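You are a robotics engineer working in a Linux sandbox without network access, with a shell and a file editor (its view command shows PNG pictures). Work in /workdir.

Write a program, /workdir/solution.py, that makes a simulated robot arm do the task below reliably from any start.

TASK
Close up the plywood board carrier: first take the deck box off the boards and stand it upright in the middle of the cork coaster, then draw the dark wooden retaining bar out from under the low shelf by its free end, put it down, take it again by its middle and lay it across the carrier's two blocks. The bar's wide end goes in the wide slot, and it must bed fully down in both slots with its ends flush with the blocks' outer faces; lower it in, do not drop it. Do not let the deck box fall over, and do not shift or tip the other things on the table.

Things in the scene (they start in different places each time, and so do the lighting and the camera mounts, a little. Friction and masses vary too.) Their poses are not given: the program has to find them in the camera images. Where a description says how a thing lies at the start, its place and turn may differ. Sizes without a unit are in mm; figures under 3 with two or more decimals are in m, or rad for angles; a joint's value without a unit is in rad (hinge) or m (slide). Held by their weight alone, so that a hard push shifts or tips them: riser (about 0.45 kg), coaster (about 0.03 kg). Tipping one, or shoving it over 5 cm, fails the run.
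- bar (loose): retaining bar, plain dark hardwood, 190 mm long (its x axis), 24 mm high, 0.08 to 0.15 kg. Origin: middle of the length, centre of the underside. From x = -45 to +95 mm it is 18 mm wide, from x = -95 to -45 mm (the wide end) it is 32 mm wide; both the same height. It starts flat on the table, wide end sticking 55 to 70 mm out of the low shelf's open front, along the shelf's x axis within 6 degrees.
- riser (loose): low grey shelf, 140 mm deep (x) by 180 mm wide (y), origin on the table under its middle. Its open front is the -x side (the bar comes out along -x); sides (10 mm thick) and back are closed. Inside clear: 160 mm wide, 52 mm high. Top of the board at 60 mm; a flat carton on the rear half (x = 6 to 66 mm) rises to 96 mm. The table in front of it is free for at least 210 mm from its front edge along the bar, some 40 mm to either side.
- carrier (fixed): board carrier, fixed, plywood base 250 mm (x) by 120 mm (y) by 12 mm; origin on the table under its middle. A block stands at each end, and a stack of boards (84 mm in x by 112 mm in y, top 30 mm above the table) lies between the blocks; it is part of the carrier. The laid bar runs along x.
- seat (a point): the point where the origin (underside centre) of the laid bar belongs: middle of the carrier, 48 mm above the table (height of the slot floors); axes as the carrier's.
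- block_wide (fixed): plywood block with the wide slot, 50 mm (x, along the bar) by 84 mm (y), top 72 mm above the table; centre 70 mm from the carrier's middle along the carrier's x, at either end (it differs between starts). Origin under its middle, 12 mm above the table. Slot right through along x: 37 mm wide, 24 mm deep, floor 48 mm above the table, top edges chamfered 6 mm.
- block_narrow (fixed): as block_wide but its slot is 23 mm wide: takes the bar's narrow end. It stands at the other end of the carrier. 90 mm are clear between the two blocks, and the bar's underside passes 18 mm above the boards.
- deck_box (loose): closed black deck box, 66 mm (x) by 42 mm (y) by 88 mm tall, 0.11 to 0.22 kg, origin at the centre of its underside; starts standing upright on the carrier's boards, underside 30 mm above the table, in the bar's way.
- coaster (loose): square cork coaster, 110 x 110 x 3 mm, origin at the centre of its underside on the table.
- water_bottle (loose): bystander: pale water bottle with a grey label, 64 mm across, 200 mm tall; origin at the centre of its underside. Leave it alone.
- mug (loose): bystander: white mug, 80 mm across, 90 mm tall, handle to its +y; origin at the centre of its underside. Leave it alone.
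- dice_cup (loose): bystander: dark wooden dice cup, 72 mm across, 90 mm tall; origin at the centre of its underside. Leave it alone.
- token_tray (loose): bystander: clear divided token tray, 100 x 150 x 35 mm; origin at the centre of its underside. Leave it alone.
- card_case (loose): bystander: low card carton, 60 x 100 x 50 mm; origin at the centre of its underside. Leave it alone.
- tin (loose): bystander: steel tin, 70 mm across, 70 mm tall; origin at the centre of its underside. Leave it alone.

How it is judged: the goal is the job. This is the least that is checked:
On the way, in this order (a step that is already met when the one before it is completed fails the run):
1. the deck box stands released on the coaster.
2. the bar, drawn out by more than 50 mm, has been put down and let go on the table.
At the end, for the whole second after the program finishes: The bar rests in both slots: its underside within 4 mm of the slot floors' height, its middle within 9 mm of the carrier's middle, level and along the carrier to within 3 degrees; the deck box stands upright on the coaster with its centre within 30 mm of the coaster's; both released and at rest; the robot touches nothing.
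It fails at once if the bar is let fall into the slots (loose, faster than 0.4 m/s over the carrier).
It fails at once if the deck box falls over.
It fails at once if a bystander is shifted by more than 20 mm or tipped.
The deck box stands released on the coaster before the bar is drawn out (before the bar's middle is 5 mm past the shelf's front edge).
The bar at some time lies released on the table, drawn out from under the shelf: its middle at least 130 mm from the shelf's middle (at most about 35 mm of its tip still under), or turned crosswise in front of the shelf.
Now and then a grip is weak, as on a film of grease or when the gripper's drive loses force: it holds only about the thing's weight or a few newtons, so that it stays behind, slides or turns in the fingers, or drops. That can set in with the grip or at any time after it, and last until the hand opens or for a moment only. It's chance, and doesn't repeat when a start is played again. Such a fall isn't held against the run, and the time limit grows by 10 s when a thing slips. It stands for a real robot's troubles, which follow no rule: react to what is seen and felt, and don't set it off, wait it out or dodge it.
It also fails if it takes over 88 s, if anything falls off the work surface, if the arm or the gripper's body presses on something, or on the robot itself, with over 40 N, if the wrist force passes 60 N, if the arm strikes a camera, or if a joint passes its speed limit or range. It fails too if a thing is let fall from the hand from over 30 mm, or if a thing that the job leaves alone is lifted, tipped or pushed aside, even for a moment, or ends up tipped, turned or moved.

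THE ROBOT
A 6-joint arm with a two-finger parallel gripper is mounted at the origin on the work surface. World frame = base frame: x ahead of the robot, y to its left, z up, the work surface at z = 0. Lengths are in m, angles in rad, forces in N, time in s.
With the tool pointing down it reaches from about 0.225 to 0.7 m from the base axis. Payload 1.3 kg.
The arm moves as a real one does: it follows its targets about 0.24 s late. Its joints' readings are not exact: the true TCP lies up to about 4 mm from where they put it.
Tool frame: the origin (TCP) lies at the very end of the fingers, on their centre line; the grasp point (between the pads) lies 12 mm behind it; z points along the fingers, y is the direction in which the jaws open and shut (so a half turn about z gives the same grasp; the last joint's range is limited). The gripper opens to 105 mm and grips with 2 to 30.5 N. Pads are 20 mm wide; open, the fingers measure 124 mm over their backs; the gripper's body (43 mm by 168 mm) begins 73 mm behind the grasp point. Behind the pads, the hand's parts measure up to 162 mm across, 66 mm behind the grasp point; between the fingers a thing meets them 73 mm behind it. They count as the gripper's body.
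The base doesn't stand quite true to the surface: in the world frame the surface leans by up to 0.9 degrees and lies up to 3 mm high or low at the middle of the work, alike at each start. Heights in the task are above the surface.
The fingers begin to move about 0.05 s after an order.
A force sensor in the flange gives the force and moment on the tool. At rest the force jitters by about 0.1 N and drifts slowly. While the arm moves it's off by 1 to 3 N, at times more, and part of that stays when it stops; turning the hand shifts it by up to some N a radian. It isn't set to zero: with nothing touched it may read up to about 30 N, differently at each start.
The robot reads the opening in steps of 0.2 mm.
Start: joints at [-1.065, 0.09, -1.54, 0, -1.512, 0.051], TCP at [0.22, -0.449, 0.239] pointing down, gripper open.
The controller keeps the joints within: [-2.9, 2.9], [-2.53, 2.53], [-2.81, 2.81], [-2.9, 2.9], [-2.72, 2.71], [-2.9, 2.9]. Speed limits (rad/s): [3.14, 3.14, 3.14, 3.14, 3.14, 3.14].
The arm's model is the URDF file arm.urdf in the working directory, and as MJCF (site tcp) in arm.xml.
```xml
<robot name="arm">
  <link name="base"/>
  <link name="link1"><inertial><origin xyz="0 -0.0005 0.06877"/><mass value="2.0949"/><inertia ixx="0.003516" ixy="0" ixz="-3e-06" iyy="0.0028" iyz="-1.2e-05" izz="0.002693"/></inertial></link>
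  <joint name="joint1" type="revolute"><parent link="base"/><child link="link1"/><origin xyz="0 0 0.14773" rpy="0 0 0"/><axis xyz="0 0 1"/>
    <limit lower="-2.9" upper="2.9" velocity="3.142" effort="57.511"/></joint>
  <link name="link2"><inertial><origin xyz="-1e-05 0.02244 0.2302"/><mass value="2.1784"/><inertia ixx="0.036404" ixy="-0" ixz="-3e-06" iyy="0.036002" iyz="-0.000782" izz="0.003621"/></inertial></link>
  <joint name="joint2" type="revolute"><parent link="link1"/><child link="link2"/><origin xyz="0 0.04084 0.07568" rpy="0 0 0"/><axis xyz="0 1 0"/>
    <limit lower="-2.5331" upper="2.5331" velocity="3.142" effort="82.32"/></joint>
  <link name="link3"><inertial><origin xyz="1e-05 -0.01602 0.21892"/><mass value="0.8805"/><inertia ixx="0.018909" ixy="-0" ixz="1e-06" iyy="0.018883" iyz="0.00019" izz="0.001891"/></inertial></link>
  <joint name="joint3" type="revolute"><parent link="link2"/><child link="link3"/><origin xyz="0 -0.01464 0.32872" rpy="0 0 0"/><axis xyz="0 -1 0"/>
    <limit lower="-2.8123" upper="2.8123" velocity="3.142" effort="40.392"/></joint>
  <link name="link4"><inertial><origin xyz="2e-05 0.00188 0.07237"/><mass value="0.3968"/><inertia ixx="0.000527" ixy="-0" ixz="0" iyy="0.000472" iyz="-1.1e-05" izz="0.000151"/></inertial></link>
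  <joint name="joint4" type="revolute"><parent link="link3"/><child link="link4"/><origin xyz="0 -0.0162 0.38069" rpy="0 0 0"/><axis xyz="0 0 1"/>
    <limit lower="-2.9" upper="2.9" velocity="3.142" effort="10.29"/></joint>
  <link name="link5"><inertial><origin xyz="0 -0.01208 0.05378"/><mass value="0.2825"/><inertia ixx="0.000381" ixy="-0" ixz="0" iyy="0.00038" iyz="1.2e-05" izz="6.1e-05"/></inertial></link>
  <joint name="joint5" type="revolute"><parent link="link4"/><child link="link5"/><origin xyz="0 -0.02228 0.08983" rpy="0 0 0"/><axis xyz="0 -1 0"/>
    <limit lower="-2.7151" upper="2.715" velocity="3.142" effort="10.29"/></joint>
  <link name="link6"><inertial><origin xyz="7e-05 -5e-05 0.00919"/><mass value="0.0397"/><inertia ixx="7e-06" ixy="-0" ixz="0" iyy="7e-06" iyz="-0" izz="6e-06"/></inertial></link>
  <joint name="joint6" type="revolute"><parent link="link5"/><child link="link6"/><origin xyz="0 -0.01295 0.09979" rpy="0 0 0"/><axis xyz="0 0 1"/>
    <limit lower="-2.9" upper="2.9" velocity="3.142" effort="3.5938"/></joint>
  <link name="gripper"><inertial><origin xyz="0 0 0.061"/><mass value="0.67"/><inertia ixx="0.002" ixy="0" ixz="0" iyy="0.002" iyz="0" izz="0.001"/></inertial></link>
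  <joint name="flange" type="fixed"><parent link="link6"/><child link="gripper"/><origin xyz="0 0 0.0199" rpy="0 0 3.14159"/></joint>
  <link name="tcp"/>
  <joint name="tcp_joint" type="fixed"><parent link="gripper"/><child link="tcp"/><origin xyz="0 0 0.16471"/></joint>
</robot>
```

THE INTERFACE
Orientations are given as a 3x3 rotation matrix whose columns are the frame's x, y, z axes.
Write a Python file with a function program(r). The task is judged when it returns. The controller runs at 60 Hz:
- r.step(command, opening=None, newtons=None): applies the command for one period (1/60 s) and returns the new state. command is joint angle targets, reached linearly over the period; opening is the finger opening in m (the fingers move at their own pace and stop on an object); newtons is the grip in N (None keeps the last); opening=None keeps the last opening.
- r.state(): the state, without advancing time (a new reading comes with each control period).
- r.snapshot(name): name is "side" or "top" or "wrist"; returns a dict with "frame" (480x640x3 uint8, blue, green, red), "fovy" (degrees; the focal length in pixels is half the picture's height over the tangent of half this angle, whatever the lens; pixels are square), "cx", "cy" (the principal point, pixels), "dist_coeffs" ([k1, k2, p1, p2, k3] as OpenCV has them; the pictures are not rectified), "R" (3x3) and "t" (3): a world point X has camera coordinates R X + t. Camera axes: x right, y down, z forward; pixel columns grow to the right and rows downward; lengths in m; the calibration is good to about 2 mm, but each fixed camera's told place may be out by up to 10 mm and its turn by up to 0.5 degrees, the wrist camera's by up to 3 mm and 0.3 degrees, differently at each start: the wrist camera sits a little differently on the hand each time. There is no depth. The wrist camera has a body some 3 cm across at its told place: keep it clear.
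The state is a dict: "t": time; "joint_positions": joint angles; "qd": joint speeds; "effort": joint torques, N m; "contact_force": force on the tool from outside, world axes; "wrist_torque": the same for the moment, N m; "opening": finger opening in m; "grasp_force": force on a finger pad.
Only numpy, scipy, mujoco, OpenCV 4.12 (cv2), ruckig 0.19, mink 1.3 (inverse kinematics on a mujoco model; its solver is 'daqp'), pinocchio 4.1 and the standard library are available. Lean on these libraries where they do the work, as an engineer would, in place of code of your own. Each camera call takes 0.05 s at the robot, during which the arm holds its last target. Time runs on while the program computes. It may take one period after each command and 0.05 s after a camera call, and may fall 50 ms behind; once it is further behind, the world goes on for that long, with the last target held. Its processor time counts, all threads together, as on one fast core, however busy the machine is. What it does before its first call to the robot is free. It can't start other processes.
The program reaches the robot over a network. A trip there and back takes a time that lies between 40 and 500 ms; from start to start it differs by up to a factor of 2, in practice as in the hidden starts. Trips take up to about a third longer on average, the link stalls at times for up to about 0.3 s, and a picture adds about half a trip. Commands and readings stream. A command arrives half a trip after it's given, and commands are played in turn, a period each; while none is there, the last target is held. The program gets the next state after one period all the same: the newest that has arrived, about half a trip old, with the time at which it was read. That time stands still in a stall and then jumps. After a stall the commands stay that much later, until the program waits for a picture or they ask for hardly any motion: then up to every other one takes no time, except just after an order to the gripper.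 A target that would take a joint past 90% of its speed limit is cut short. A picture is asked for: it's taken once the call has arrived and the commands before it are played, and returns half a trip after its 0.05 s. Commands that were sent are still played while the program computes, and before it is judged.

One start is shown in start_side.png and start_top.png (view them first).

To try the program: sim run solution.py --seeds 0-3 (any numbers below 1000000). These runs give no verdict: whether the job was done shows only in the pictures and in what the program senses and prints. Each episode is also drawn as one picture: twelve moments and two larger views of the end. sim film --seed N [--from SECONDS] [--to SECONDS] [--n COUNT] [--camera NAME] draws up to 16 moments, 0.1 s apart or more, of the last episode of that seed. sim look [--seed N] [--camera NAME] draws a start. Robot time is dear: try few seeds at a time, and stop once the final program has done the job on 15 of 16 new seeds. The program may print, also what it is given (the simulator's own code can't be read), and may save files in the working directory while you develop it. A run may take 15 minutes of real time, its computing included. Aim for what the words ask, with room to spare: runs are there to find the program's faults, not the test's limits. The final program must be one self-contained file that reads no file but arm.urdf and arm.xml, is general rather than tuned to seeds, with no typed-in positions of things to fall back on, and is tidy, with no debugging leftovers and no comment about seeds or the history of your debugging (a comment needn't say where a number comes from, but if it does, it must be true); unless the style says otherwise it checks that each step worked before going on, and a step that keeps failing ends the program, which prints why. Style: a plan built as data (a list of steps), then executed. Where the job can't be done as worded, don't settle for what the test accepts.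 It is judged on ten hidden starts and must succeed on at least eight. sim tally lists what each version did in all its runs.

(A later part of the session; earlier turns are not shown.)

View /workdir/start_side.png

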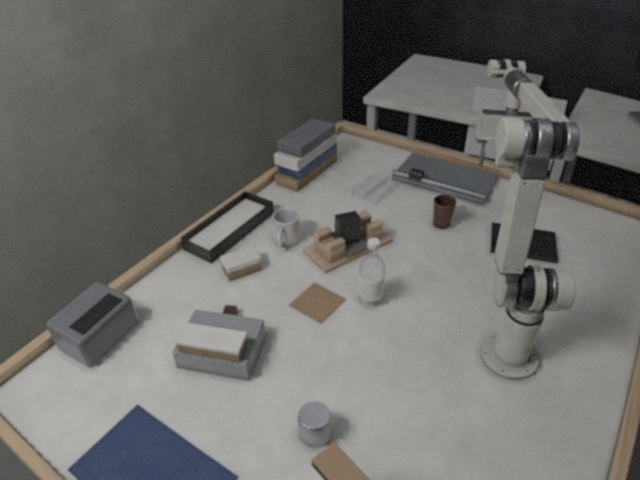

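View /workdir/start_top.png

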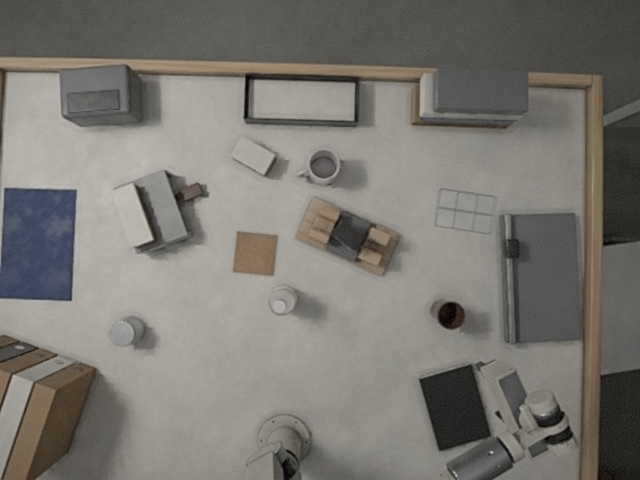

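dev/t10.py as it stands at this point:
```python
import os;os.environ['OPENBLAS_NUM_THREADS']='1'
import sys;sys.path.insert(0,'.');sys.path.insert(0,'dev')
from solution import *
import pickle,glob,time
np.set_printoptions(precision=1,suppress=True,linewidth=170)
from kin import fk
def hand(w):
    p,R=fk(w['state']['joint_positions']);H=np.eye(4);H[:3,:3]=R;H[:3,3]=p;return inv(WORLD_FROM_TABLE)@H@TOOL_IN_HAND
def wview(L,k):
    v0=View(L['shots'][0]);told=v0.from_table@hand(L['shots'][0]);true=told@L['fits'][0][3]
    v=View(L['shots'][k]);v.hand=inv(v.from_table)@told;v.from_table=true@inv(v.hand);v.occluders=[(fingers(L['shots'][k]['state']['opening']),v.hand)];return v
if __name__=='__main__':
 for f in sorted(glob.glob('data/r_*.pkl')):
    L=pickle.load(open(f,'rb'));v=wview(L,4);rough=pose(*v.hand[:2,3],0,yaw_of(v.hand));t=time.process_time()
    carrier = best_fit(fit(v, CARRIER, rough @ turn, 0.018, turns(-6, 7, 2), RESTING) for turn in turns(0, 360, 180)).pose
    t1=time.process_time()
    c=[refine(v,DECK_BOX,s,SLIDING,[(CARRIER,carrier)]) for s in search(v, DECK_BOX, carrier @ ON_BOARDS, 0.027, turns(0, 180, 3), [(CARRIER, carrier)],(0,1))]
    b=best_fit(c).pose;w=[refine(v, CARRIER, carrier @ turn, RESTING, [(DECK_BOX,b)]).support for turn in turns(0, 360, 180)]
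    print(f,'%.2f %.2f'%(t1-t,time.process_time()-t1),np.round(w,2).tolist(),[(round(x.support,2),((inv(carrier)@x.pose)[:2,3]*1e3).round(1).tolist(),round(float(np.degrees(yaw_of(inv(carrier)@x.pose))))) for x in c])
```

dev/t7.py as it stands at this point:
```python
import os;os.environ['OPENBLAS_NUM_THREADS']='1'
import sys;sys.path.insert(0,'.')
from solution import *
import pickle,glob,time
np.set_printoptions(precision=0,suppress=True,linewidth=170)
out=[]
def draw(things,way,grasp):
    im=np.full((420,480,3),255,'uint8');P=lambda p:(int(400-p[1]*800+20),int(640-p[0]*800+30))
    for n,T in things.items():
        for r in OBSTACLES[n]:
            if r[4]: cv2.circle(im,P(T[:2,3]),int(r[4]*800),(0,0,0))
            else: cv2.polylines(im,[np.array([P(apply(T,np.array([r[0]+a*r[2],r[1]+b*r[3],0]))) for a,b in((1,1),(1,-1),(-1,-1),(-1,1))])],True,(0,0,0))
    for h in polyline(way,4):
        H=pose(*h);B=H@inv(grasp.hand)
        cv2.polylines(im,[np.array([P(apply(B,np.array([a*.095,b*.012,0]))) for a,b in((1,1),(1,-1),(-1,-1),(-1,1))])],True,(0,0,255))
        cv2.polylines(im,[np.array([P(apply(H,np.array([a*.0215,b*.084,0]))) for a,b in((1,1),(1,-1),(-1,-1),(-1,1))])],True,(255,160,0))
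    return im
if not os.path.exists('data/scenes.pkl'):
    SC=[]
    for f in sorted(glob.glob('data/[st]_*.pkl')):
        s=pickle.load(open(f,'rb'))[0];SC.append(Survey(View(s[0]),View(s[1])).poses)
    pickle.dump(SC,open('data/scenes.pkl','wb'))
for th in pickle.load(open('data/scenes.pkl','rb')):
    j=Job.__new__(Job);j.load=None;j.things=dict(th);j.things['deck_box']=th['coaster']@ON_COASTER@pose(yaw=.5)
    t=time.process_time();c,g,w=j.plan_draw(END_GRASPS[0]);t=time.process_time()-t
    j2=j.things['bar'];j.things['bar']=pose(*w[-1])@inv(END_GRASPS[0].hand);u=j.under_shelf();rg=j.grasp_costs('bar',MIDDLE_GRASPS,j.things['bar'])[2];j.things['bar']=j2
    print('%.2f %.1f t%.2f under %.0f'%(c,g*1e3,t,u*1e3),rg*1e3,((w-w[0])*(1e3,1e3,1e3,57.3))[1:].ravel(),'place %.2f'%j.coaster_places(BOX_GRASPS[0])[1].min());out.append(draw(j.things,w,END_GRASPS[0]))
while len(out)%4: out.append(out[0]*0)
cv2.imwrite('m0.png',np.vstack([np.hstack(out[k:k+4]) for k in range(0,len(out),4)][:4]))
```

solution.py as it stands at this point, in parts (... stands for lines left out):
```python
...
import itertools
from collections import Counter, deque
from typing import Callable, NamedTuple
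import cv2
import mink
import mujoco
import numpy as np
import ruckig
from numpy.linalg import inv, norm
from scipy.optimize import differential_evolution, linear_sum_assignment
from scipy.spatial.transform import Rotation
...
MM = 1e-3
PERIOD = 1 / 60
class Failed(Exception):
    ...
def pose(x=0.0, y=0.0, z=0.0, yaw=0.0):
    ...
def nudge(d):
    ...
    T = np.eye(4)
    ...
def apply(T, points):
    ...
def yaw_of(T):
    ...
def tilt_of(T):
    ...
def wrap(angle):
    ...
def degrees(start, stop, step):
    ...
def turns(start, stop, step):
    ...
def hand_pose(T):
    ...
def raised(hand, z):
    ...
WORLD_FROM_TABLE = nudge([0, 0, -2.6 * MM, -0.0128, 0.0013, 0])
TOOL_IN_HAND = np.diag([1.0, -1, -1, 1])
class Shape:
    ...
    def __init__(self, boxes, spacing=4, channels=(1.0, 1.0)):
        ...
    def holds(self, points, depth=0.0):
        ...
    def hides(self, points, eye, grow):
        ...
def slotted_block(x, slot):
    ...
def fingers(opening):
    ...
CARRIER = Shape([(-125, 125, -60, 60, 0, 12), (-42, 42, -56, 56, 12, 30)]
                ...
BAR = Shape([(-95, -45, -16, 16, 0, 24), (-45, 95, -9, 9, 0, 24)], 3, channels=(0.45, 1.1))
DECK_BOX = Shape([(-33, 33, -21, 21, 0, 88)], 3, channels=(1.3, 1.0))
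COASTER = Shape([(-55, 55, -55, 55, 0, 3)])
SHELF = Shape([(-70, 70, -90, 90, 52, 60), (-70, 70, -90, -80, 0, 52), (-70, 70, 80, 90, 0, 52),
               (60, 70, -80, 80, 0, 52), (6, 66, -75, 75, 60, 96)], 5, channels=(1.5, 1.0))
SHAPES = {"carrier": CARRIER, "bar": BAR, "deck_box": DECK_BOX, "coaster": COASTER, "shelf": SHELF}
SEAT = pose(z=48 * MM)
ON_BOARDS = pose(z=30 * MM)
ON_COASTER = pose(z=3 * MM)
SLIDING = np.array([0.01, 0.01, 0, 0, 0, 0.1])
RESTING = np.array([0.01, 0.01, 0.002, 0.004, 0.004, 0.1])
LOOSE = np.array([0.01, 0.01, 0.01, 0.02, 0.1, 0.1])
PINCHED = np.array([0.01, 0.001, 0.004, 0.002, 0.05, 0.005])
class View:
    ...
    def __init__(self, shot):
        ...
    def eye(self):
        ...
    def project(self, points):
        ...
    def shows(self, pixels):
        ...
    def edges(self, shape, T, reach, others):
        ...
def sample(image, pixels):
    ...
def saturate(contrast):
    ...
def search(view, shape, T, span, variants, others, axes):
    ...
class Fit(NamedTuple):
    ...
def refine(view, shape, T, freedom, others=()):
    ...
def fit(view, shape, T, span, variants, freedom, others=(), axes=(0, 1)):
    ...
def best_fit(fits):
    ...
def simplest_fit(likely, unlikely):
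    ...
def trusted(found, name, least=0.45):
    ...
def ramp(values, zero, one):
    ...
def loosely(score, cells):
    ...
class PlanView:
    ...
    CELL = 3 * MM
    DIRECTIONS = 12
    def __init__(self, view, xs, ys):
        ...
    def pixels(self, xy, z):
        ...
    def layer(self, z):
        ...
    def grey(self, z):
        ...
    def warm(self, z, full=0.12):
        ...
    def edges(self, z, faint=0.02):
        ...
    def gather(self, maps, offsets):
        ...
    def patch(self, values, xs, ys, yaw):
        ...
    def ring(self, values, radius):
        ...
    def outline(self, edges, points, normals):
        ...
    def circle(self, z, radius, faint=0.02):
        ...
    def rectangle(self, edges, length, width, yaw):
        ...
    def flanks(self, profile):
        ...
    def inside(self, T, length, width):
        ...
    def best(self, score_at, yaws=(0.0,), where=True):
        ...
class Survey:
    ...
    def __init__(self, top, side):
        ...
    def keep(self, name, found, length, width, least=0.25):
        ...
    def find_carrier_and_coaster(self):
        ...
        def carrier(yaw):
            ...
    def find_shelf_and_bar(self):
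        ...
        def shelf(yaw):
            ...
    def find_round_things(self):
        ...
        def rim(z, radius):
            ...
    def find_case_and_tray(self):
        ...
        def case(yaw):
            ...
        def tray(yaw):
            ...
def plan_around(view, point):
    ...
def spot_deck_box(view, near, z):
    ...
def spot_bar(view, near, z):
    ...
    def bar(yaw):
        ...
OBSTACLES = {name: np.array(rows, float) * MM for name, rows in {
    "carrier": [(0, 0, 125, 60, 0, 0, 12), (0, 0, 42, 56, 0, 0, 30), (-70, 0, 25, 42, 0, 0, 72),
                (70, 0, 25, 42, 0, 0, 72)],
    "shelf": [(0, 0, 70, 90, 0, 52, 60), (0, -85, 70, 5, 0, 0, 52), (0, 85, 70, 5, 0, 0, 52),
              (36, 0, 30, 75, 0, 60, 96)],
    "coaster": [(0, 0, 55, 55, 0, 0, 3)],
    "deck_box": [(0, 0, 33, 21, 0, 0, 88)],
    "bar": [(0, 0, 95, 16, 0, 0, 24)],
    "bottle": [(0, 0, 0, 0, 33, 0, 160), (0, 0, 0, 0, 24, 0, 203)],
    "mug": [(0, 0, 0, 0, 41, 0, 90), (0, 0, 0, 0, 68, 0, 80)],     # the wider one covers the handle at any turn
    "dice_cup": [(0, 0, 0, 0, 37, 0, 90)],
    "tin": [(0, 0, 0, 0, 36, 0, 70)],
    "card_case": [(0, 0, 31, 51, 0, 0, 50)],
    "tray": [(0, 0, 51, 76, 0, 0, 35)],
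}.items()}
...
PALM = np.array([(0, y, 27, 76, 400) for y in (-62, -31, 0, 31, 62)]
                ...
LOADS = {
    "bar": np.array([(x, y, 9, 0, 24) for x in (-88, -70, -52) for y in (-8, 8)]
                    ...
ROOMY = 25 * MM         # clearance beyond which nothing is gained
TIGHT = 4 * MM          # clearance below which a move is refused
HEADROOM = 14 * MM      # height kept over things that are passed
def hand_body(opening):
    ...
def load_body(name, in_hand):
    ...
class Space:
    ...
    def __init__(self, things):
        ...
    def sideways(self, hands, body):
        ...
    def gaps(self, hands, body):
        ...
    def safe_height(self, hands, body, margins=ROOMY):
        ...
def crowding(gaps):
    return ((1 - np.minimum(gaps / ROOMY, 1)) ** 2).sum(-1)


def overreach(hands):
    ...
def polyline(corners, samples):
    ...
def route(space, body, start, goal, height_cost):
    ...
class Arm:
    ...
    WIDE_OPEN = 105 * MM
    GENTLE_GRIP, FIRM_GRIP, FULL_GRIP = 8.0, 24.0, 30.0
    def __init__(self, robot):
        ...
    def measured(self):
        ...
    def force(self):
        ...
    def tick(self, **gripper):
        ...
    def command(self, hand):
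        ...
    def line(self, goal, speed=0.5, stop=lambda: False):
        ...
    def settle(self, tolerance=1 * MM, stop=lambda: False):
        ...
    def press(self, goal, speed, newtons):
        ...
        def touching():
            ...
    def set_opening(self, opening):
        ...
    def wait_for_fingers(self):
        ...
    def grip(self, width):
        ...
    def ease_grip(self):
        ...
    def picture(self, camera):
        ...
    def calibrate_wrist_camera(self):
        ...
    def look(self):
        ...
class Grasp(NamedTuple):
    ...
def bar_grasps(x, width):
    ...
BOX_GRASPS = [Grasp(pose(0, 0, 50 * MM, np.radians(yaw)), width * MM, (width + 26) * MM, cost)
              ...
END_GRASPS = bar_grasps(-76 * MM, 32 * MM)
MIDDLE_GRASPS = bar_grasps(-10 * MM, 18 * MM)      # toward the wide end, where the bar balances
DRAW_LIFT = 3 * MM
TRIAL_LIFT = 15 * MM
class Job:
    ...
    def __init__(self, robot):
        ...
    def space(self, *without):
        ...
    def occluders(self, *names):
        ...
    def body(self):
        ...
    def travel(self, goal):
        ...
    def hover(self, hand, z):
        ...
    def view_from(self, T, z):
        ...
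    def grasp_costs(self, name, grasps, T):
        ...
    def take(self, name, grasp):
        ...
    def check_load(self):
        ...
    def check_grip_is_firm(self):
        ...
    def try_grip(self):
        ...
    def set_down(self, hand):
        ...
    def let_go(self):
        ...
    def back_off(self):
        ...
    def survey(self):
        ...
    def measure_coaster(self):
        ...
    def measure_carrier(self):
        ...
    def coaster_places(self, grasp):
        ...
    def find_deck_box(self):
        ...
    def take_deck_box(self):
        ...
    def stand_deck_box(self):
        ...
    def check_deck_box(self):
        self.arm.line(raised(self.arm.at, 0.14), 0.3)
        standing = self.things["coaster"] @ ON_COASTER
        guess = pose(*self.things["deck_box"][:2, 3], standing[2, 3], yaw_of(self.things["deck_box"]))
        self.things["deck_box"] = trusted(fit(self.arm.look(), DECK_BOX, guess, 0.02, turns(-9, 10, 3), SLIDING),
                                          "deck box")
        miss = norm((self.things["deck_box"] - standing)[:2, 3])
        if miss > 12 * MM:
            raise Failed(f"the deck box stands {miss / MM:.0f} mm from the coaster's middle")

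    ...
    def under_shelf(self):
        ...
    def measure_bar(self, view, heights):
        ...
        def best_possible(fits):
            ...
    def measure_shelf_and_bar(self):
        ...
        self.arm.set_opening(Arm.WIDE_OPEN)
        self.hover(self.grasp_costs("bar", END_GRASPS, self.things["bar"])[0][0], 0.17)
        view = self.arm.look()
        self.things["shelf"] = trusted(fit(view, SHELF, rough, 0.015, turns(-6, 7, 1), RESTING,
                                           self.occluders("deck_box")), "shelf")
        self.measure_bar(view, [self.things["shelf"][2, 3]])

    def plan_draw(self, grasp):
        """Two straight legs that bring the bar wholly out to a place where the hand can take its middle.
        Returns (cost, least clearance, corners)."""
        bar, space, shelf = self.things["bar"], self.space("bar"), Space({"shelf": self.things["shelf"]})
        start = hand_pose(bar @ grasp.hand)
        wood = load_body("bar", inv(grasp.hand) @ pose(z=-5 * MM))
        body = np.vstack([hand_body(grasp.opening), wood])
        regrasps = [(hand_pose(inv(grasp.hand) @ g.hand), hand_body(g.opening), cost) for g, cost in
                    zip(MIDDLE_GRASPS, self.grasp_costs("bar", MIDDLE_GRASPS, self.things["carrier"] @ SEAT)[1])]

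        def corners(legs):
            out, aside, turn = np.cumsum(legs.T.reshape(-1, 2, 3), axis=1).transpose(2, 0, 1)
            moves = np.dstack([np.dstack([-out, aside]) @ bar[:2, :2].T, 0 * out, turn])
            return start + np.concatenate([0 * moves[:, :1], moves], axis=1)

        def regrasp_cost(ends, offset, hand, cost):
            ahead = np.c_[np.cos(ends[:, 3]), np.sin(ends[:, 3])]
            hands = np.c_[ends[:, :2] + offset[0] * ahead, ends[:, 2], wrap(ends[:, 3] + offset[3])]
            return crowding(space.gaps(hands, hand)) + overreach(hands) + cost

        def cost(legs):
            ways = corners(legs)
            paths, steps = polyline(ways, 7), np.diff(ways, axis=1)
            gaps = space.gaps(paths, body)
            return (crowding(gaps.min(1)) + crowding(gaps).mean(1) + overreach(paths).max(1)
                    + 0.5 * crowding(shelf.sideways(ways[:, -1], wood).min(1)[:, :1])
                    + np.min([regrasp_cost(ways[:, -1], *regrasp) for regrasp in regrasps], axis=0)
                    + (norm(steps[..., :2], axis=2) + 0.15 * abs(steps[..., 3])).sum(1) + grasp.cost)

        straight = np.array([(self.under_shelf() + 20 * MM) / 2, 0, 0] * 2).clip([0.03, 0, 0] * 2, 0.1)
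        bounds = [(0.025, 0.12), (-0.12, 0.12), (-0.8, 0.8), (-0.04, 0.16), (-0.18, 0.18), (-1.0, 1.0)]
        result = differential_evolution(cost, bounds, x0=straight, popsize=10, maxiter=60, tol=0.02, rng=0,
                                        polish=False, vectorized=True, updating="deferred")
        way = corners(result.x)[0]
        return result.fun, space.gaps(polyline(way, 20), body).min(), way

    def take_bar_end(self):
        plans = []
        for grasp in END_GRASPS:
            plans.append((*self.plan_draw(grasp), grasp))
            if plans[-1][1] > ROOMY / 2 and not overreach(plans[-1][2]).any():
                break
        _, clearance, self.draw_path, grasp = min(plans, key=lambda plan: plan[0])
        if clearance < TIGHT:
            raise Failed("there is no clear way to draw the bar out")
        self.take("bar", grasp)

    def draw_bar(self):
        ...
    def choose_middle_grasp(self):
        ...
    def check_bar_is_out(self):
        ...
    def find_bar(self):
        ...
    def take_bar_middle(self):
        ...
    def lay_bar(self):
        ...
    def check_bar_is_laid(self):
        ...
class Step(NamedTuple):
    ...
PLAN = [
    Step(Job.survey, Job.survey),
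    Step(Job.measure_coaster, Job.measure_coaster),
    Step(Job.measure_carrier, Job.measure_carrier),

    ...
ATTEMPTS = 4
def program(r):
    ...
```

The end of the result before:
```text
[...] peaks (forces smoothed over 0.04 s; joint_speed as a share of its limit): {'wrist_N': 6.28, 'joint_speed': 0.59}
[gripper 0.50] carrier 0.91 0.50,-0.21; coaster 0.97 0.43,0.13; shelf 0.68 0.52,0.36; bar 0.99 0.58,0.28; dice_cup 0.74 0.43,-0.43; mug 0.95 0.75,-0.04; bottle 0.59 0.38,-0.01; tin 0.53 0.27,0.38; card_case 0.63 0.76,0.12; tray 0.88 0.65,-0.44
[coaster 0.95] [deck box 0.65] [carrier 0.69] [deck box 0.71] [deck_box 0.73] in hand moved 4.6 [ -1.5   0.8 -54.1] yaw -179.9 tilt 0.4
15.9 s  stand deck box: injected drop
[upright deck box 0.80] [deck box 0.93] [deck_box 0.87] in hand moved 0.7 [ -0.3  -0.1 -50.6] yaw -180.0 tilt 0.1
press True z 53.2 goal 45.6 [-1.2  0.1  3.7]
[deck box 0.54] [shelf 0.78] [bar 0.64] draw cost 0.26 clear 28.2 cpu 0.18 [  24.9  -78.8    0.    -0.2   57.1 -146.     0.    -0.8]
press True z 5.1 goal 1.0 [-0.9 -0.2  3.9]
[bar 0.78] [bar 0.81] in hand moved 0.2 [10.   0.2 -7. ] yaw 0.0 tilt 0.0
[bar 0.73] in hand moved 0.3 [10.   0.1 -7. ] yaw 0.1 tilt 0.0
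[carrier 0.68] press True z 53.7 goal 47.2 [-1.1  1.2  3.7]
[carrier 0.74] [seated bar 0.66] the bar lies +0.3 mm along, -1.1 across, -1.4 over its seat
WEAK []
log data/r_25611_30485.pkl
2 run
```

```bash
cd /workdir; cat > dev/t13.py <<'E'
import sys;sys.path.insert(0,'dev')
from t10 import *
Ls=[pickle.load(open(f,'rb')) for f in sorted(glob.glob('data/r_*.pkl'))]
r=[]
for L in Ls:
    for k,n,q,T,_ in L['fits']:
        if n=='deck box' and T[2,3]<.01:
            v=wview(L,k);a=refine(v,DECK_BOX,T,SLIDING);b=refine(v,DECK_BOX,T,RESTING);r.append((a.support*100,b.support*100,(b.pose-T)[2,3]*1e3,norm((b.pose-T)[:2,3])*1e3))
print(np.array(r).T)
SC=pickle.load(open('data/scenes.pkl','rb'))+[L['things'][0] for L in Ls if L['things'] and L['things'][0]['mug'][0,3]>.55]
rng=np.random.default_rng(0);res=[]
def outline(n):
    b=[]
    for r in OBSTACLES[n][:1]:
        b+=[(r[0]+a*r[2],r[1]+c*r[3],r[4],0,.1) for a in np.linspace(-1,1,7) for c in np.linspace(-1,1,7)]
    return np.array(b)
while len(res)<150:
    A=SC[rng.integers(len(SC))];th={'shelf':A['shelf'],'bar':A['bar']};ok=True
    for n in('coaster','carrier','bottle','tin','mug','card_case','dice_cup','tray'):
        for _ in range(20):
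            T=SC[rng.integers(len(SC))][n]
            lane=n=='coaster' or Space({n:T}).sideways(hand_pose(th['bar']),np.array([(x,0,.04,0,0) for x in np.linspace(-.08,-.2,6)])).min()>0
            if lane and Space(th).sideways(hand_pose(T),outline(n)).min()>.012: th[n]=T;break
        else: ok=False
    if not ok: continue
    j=Job.__new__(Job);j.load=None;j.things=th;th['deck_box']=th['carrier']@ON_BOARDS@pose(yaw=rng.uniform(-.5,.5))
    pick=j.grasp_costs('deck_box',BOX_GRASPS,th['deck_box'])[2].max()
    H,c=j.coaster_places(BOX_GRASPS[0]);h=H[c.argmin()];pl=j.space('deck_box','coaster').gaps(h,hand_body(.068)).min()
    th['deck_box']=pose(*h)@inv(BOX_GRASPS[0].hand)
    P=[(*j.plan_draw(END_GRASPS[0]),END_GRASPS[0])]
    if P[0][1]<ROOMY/2: P.append((*j.plan_draw(END_GRASPS[1]),END_GRASPS[1]))
    c,g,w,gr=min(P,key=lambda p:p[0]);th['bar']=pose(*w[-1])@inv(gr.hand);hand,mg=j.choose_middle_grasp()
    res.append((pick,pl,g,-j.under_shelf(),j.grasp_costs('bar',[mg],th['bar'])[2][0],j.grasp_costs('bar',[mg],th['carrier']@SEAT)[2][0],np.hypot(w[:,0],w[:,1]).max(),mg.cost,gr.cost))
R=np.array(res)*1e3
for k,n in enumerate('pick place draw out regrasp lay'.split()): print(n,np.sort(R[:,k])[:14])
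print(np.sort(R[:,6])[-5:],(R[:,7]>0).mean(),(R[:,8]>0).mean())
E
python dev/t13.py
```

```text
[[70.4 66.7 79.3 61.2 81.7 65.1 59.5 82.8 94.1 69.6 57.7 56.1 57.  58.7 93.6 88.  92.8 56.1]
 [86.5 87.5 93.7 95.1 94.9 96.2 95.  88.2 94.9 93.  96.4 97.  75.6 89.3 90.4 96.1 93.1 95.1]
 [-2.3 -2.5 -2.7 -2.7 -2.3 -2.7 -2.5 -1.8 -0.9 -3.8 -3.  -2.8 -3.7 -3.5 -0.7 -2.2  0.1 -3.5]
 [ 1.2  1.2  1.6  1.5  1.1  1.4  0.8  0.8  0.3  2.3  0.8  1.   1.1  1.   0.7  0.9  0.1  1.2]]
pick [16.  16.  16.1 16.2 16.2 16.2 16.3 16.6 16.9 17.  17.1 17.2 17.2 17.3]
place [25.5 26.  26.1 26.1 26.2 26.6 26.7 26.7 26.9 26.9 27.  27.  27.  27.1]
draw [-15.2 -14.2 -10.   -6.7   8.5  10.5  10.7  11.1  13.3  14.4  16.4  17.   17.1  20.5]
out [ 0.6 19.1 19.5 21.9 22.  22.2 22.4 22.7 22.8 22.9 23.  23.  23.1 23.1]
regrasp [16.1 18.1 19.1 19.6 22.2 22.3 22.8 22.9 23.6 24.6 24.8 24.9 24.9 25. ]
lay [23.7 23.7 23.7 23.7 23.7 23.7 23.7 23.7 23.7 23.9 23.9 23.9 23.9 23.9]
[698.4 699.1 699.9 700.  709.6] 0.0 0.006666666666666667
```

```bash
cd /workdir; python - <<'E'
s=open('solution.py').read()
def rep(a,b):
    global s
    assert s.count(a)==1,(a,s.count(a)); s=s.replace(a,b)
rep("0.02, turns(-9, 10, 3), SLIDING),","0.02, turns(-9, 10, 3), RESTING),")
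rep('''    return ((1 - np.minimum(gaps / ROOMY, 1)) ** 2).sum(-1)''','''    return ((1 - np.minimum(gaps / ROOMY, 1)) ** 2 + np.maximum(2 - gaps / TIGHT, 0)).sum(-1)''')
rep("def plan_draw(self, grasp):","def plan_draw(self, grasp, effort):")
rep("popsize=10, maxiter=60, tol=0.02, rng=0,","popsize=10 * effort, maxiter=60, tol=0.02, rng=effort,")
rep('''        for grasp in END_GRASPS:
            plans.append((*self.plan_draw(grasp), grasp))
            if plans[-1][1] > ROOMY / 2 and not overreach(plans[-1][2]).any():
''','''        for grasp, effort in ((END_GRASPS[0], 1), (END_GRASPS[0], 3), (END_GRASPS[1], 2)):
            plans.append((*self.plan_draw(grasp, effort), grasp))
            if plans[-1][1] > ROOMY / 2 and overreach(plans[-1][2][1:]).max() < 1:
''')
open('solution.py','w').write(s)
t=open('dev/t13.py').read()
t=t.replace('''    P=[(*j.plan_draw(END_GRASPS[0]),END_GRASPS[0])]
    if P[0][1]<ROOMY/2: P.append((*j.plan_draw(END_GRASPS[1]),END_GRASPS[1]))
''','''    P=[]
    for gr,e in ((END_GRASPS[0], 1), (END_GRASPS[0], 3), (END_GRASPS[1], 2)):
        P.append((*j.plan_draw(gr,e),gr))
        if P[-1][1]>ROOMY/2: break
    b=min(P,key=lambda p:p[0])
    if len(P)>1: print([(round(p[0],2),round(p[1]*1e3,1)) for p in P]);out.append(draw(th,b[2],b[3]))
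''')
u=open('dev/t7.py').read();t=t.replace("rng=np","out=[]\n"+u[u.index('def draw'):u.index("if not os.path")]+"rng=np")
t+="\nwhile len(out)%4: out.append(out[0]*0)\ncv2.imwrite('m0.png',np.vstack([np.hstack(out[k:k+4]) for k in range(0,len(out),4)][:4]))\n"
open('dev/t13.py','w').write(t)
E
python dev/t13.py | tail -n +5
```

View /workdir/m0.png

```text
[(np.float64(6.33), np.float32(-6.4)), (np.float64(6.32), np.float32(-6.5)), (np.float64(6.42), np.float32(-6.7))]
[(np.float64(0.65), np.float32(10.5)), (np.float64(0.64), np.float32(10.5)), (np.float64(0.75), np.float32(10.5))]
[(np.float64(0.99), np.float32(8.5)), (np.float64(0.97), np.float32(8.5)), (np.float64(1.07), np.float32(8.5))]
[(np.float64(1.4), np.float32(8.1)), (np.float64(0.95), np.float32(4.8)), (np.float64(0.88), np.float32(3.9))]
[(np.float64(8.74), np.float32(-15.0)), (np.float64(8.73), np.float32(-15.1)), (np.float64(8.85), np.float32(-15.5))]
[(np.float64(0.53), np.float32(10.7)), (np.float64(0.53), np.float32(10.7)), (np.float64(0.62), np.float32(10.7))]
pick [16.  16.  16.1 16.2 16.2 16.2 16.3 16.6 16.9 17.  17.1 17.2 17.2 17.3]
place [25.5 26.  26.1 26.1 26.2 26.6 26.7 26.7 26.9 26.9 27.  27.  27.  27.1]
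draw [-15.1  -6.5   3.9   8.5  10.5  10.7  13.5  13.6  14.2  14.5  16.3  17.   17.4  20.4]
out [18.7 19.6 21.  21.4 22.2 22.2 22.3 22.6 22.7 23.  23.  23.1 23.1 23.1]
regrasp [13.4 18.3 18.7 18.8 19.6 20.8 22.1 22.1 22.8 23.4 24.  24.4 24.5 24.6]
lay [23.7 23.7 23.7 23.7 23.7 23.7 23.7 23.7 23.7 23.9 23.9 23.9 23.9 23.9]
[699.9 700.  700.  700.1 709.6] 0.0 0.006666666666666667
```

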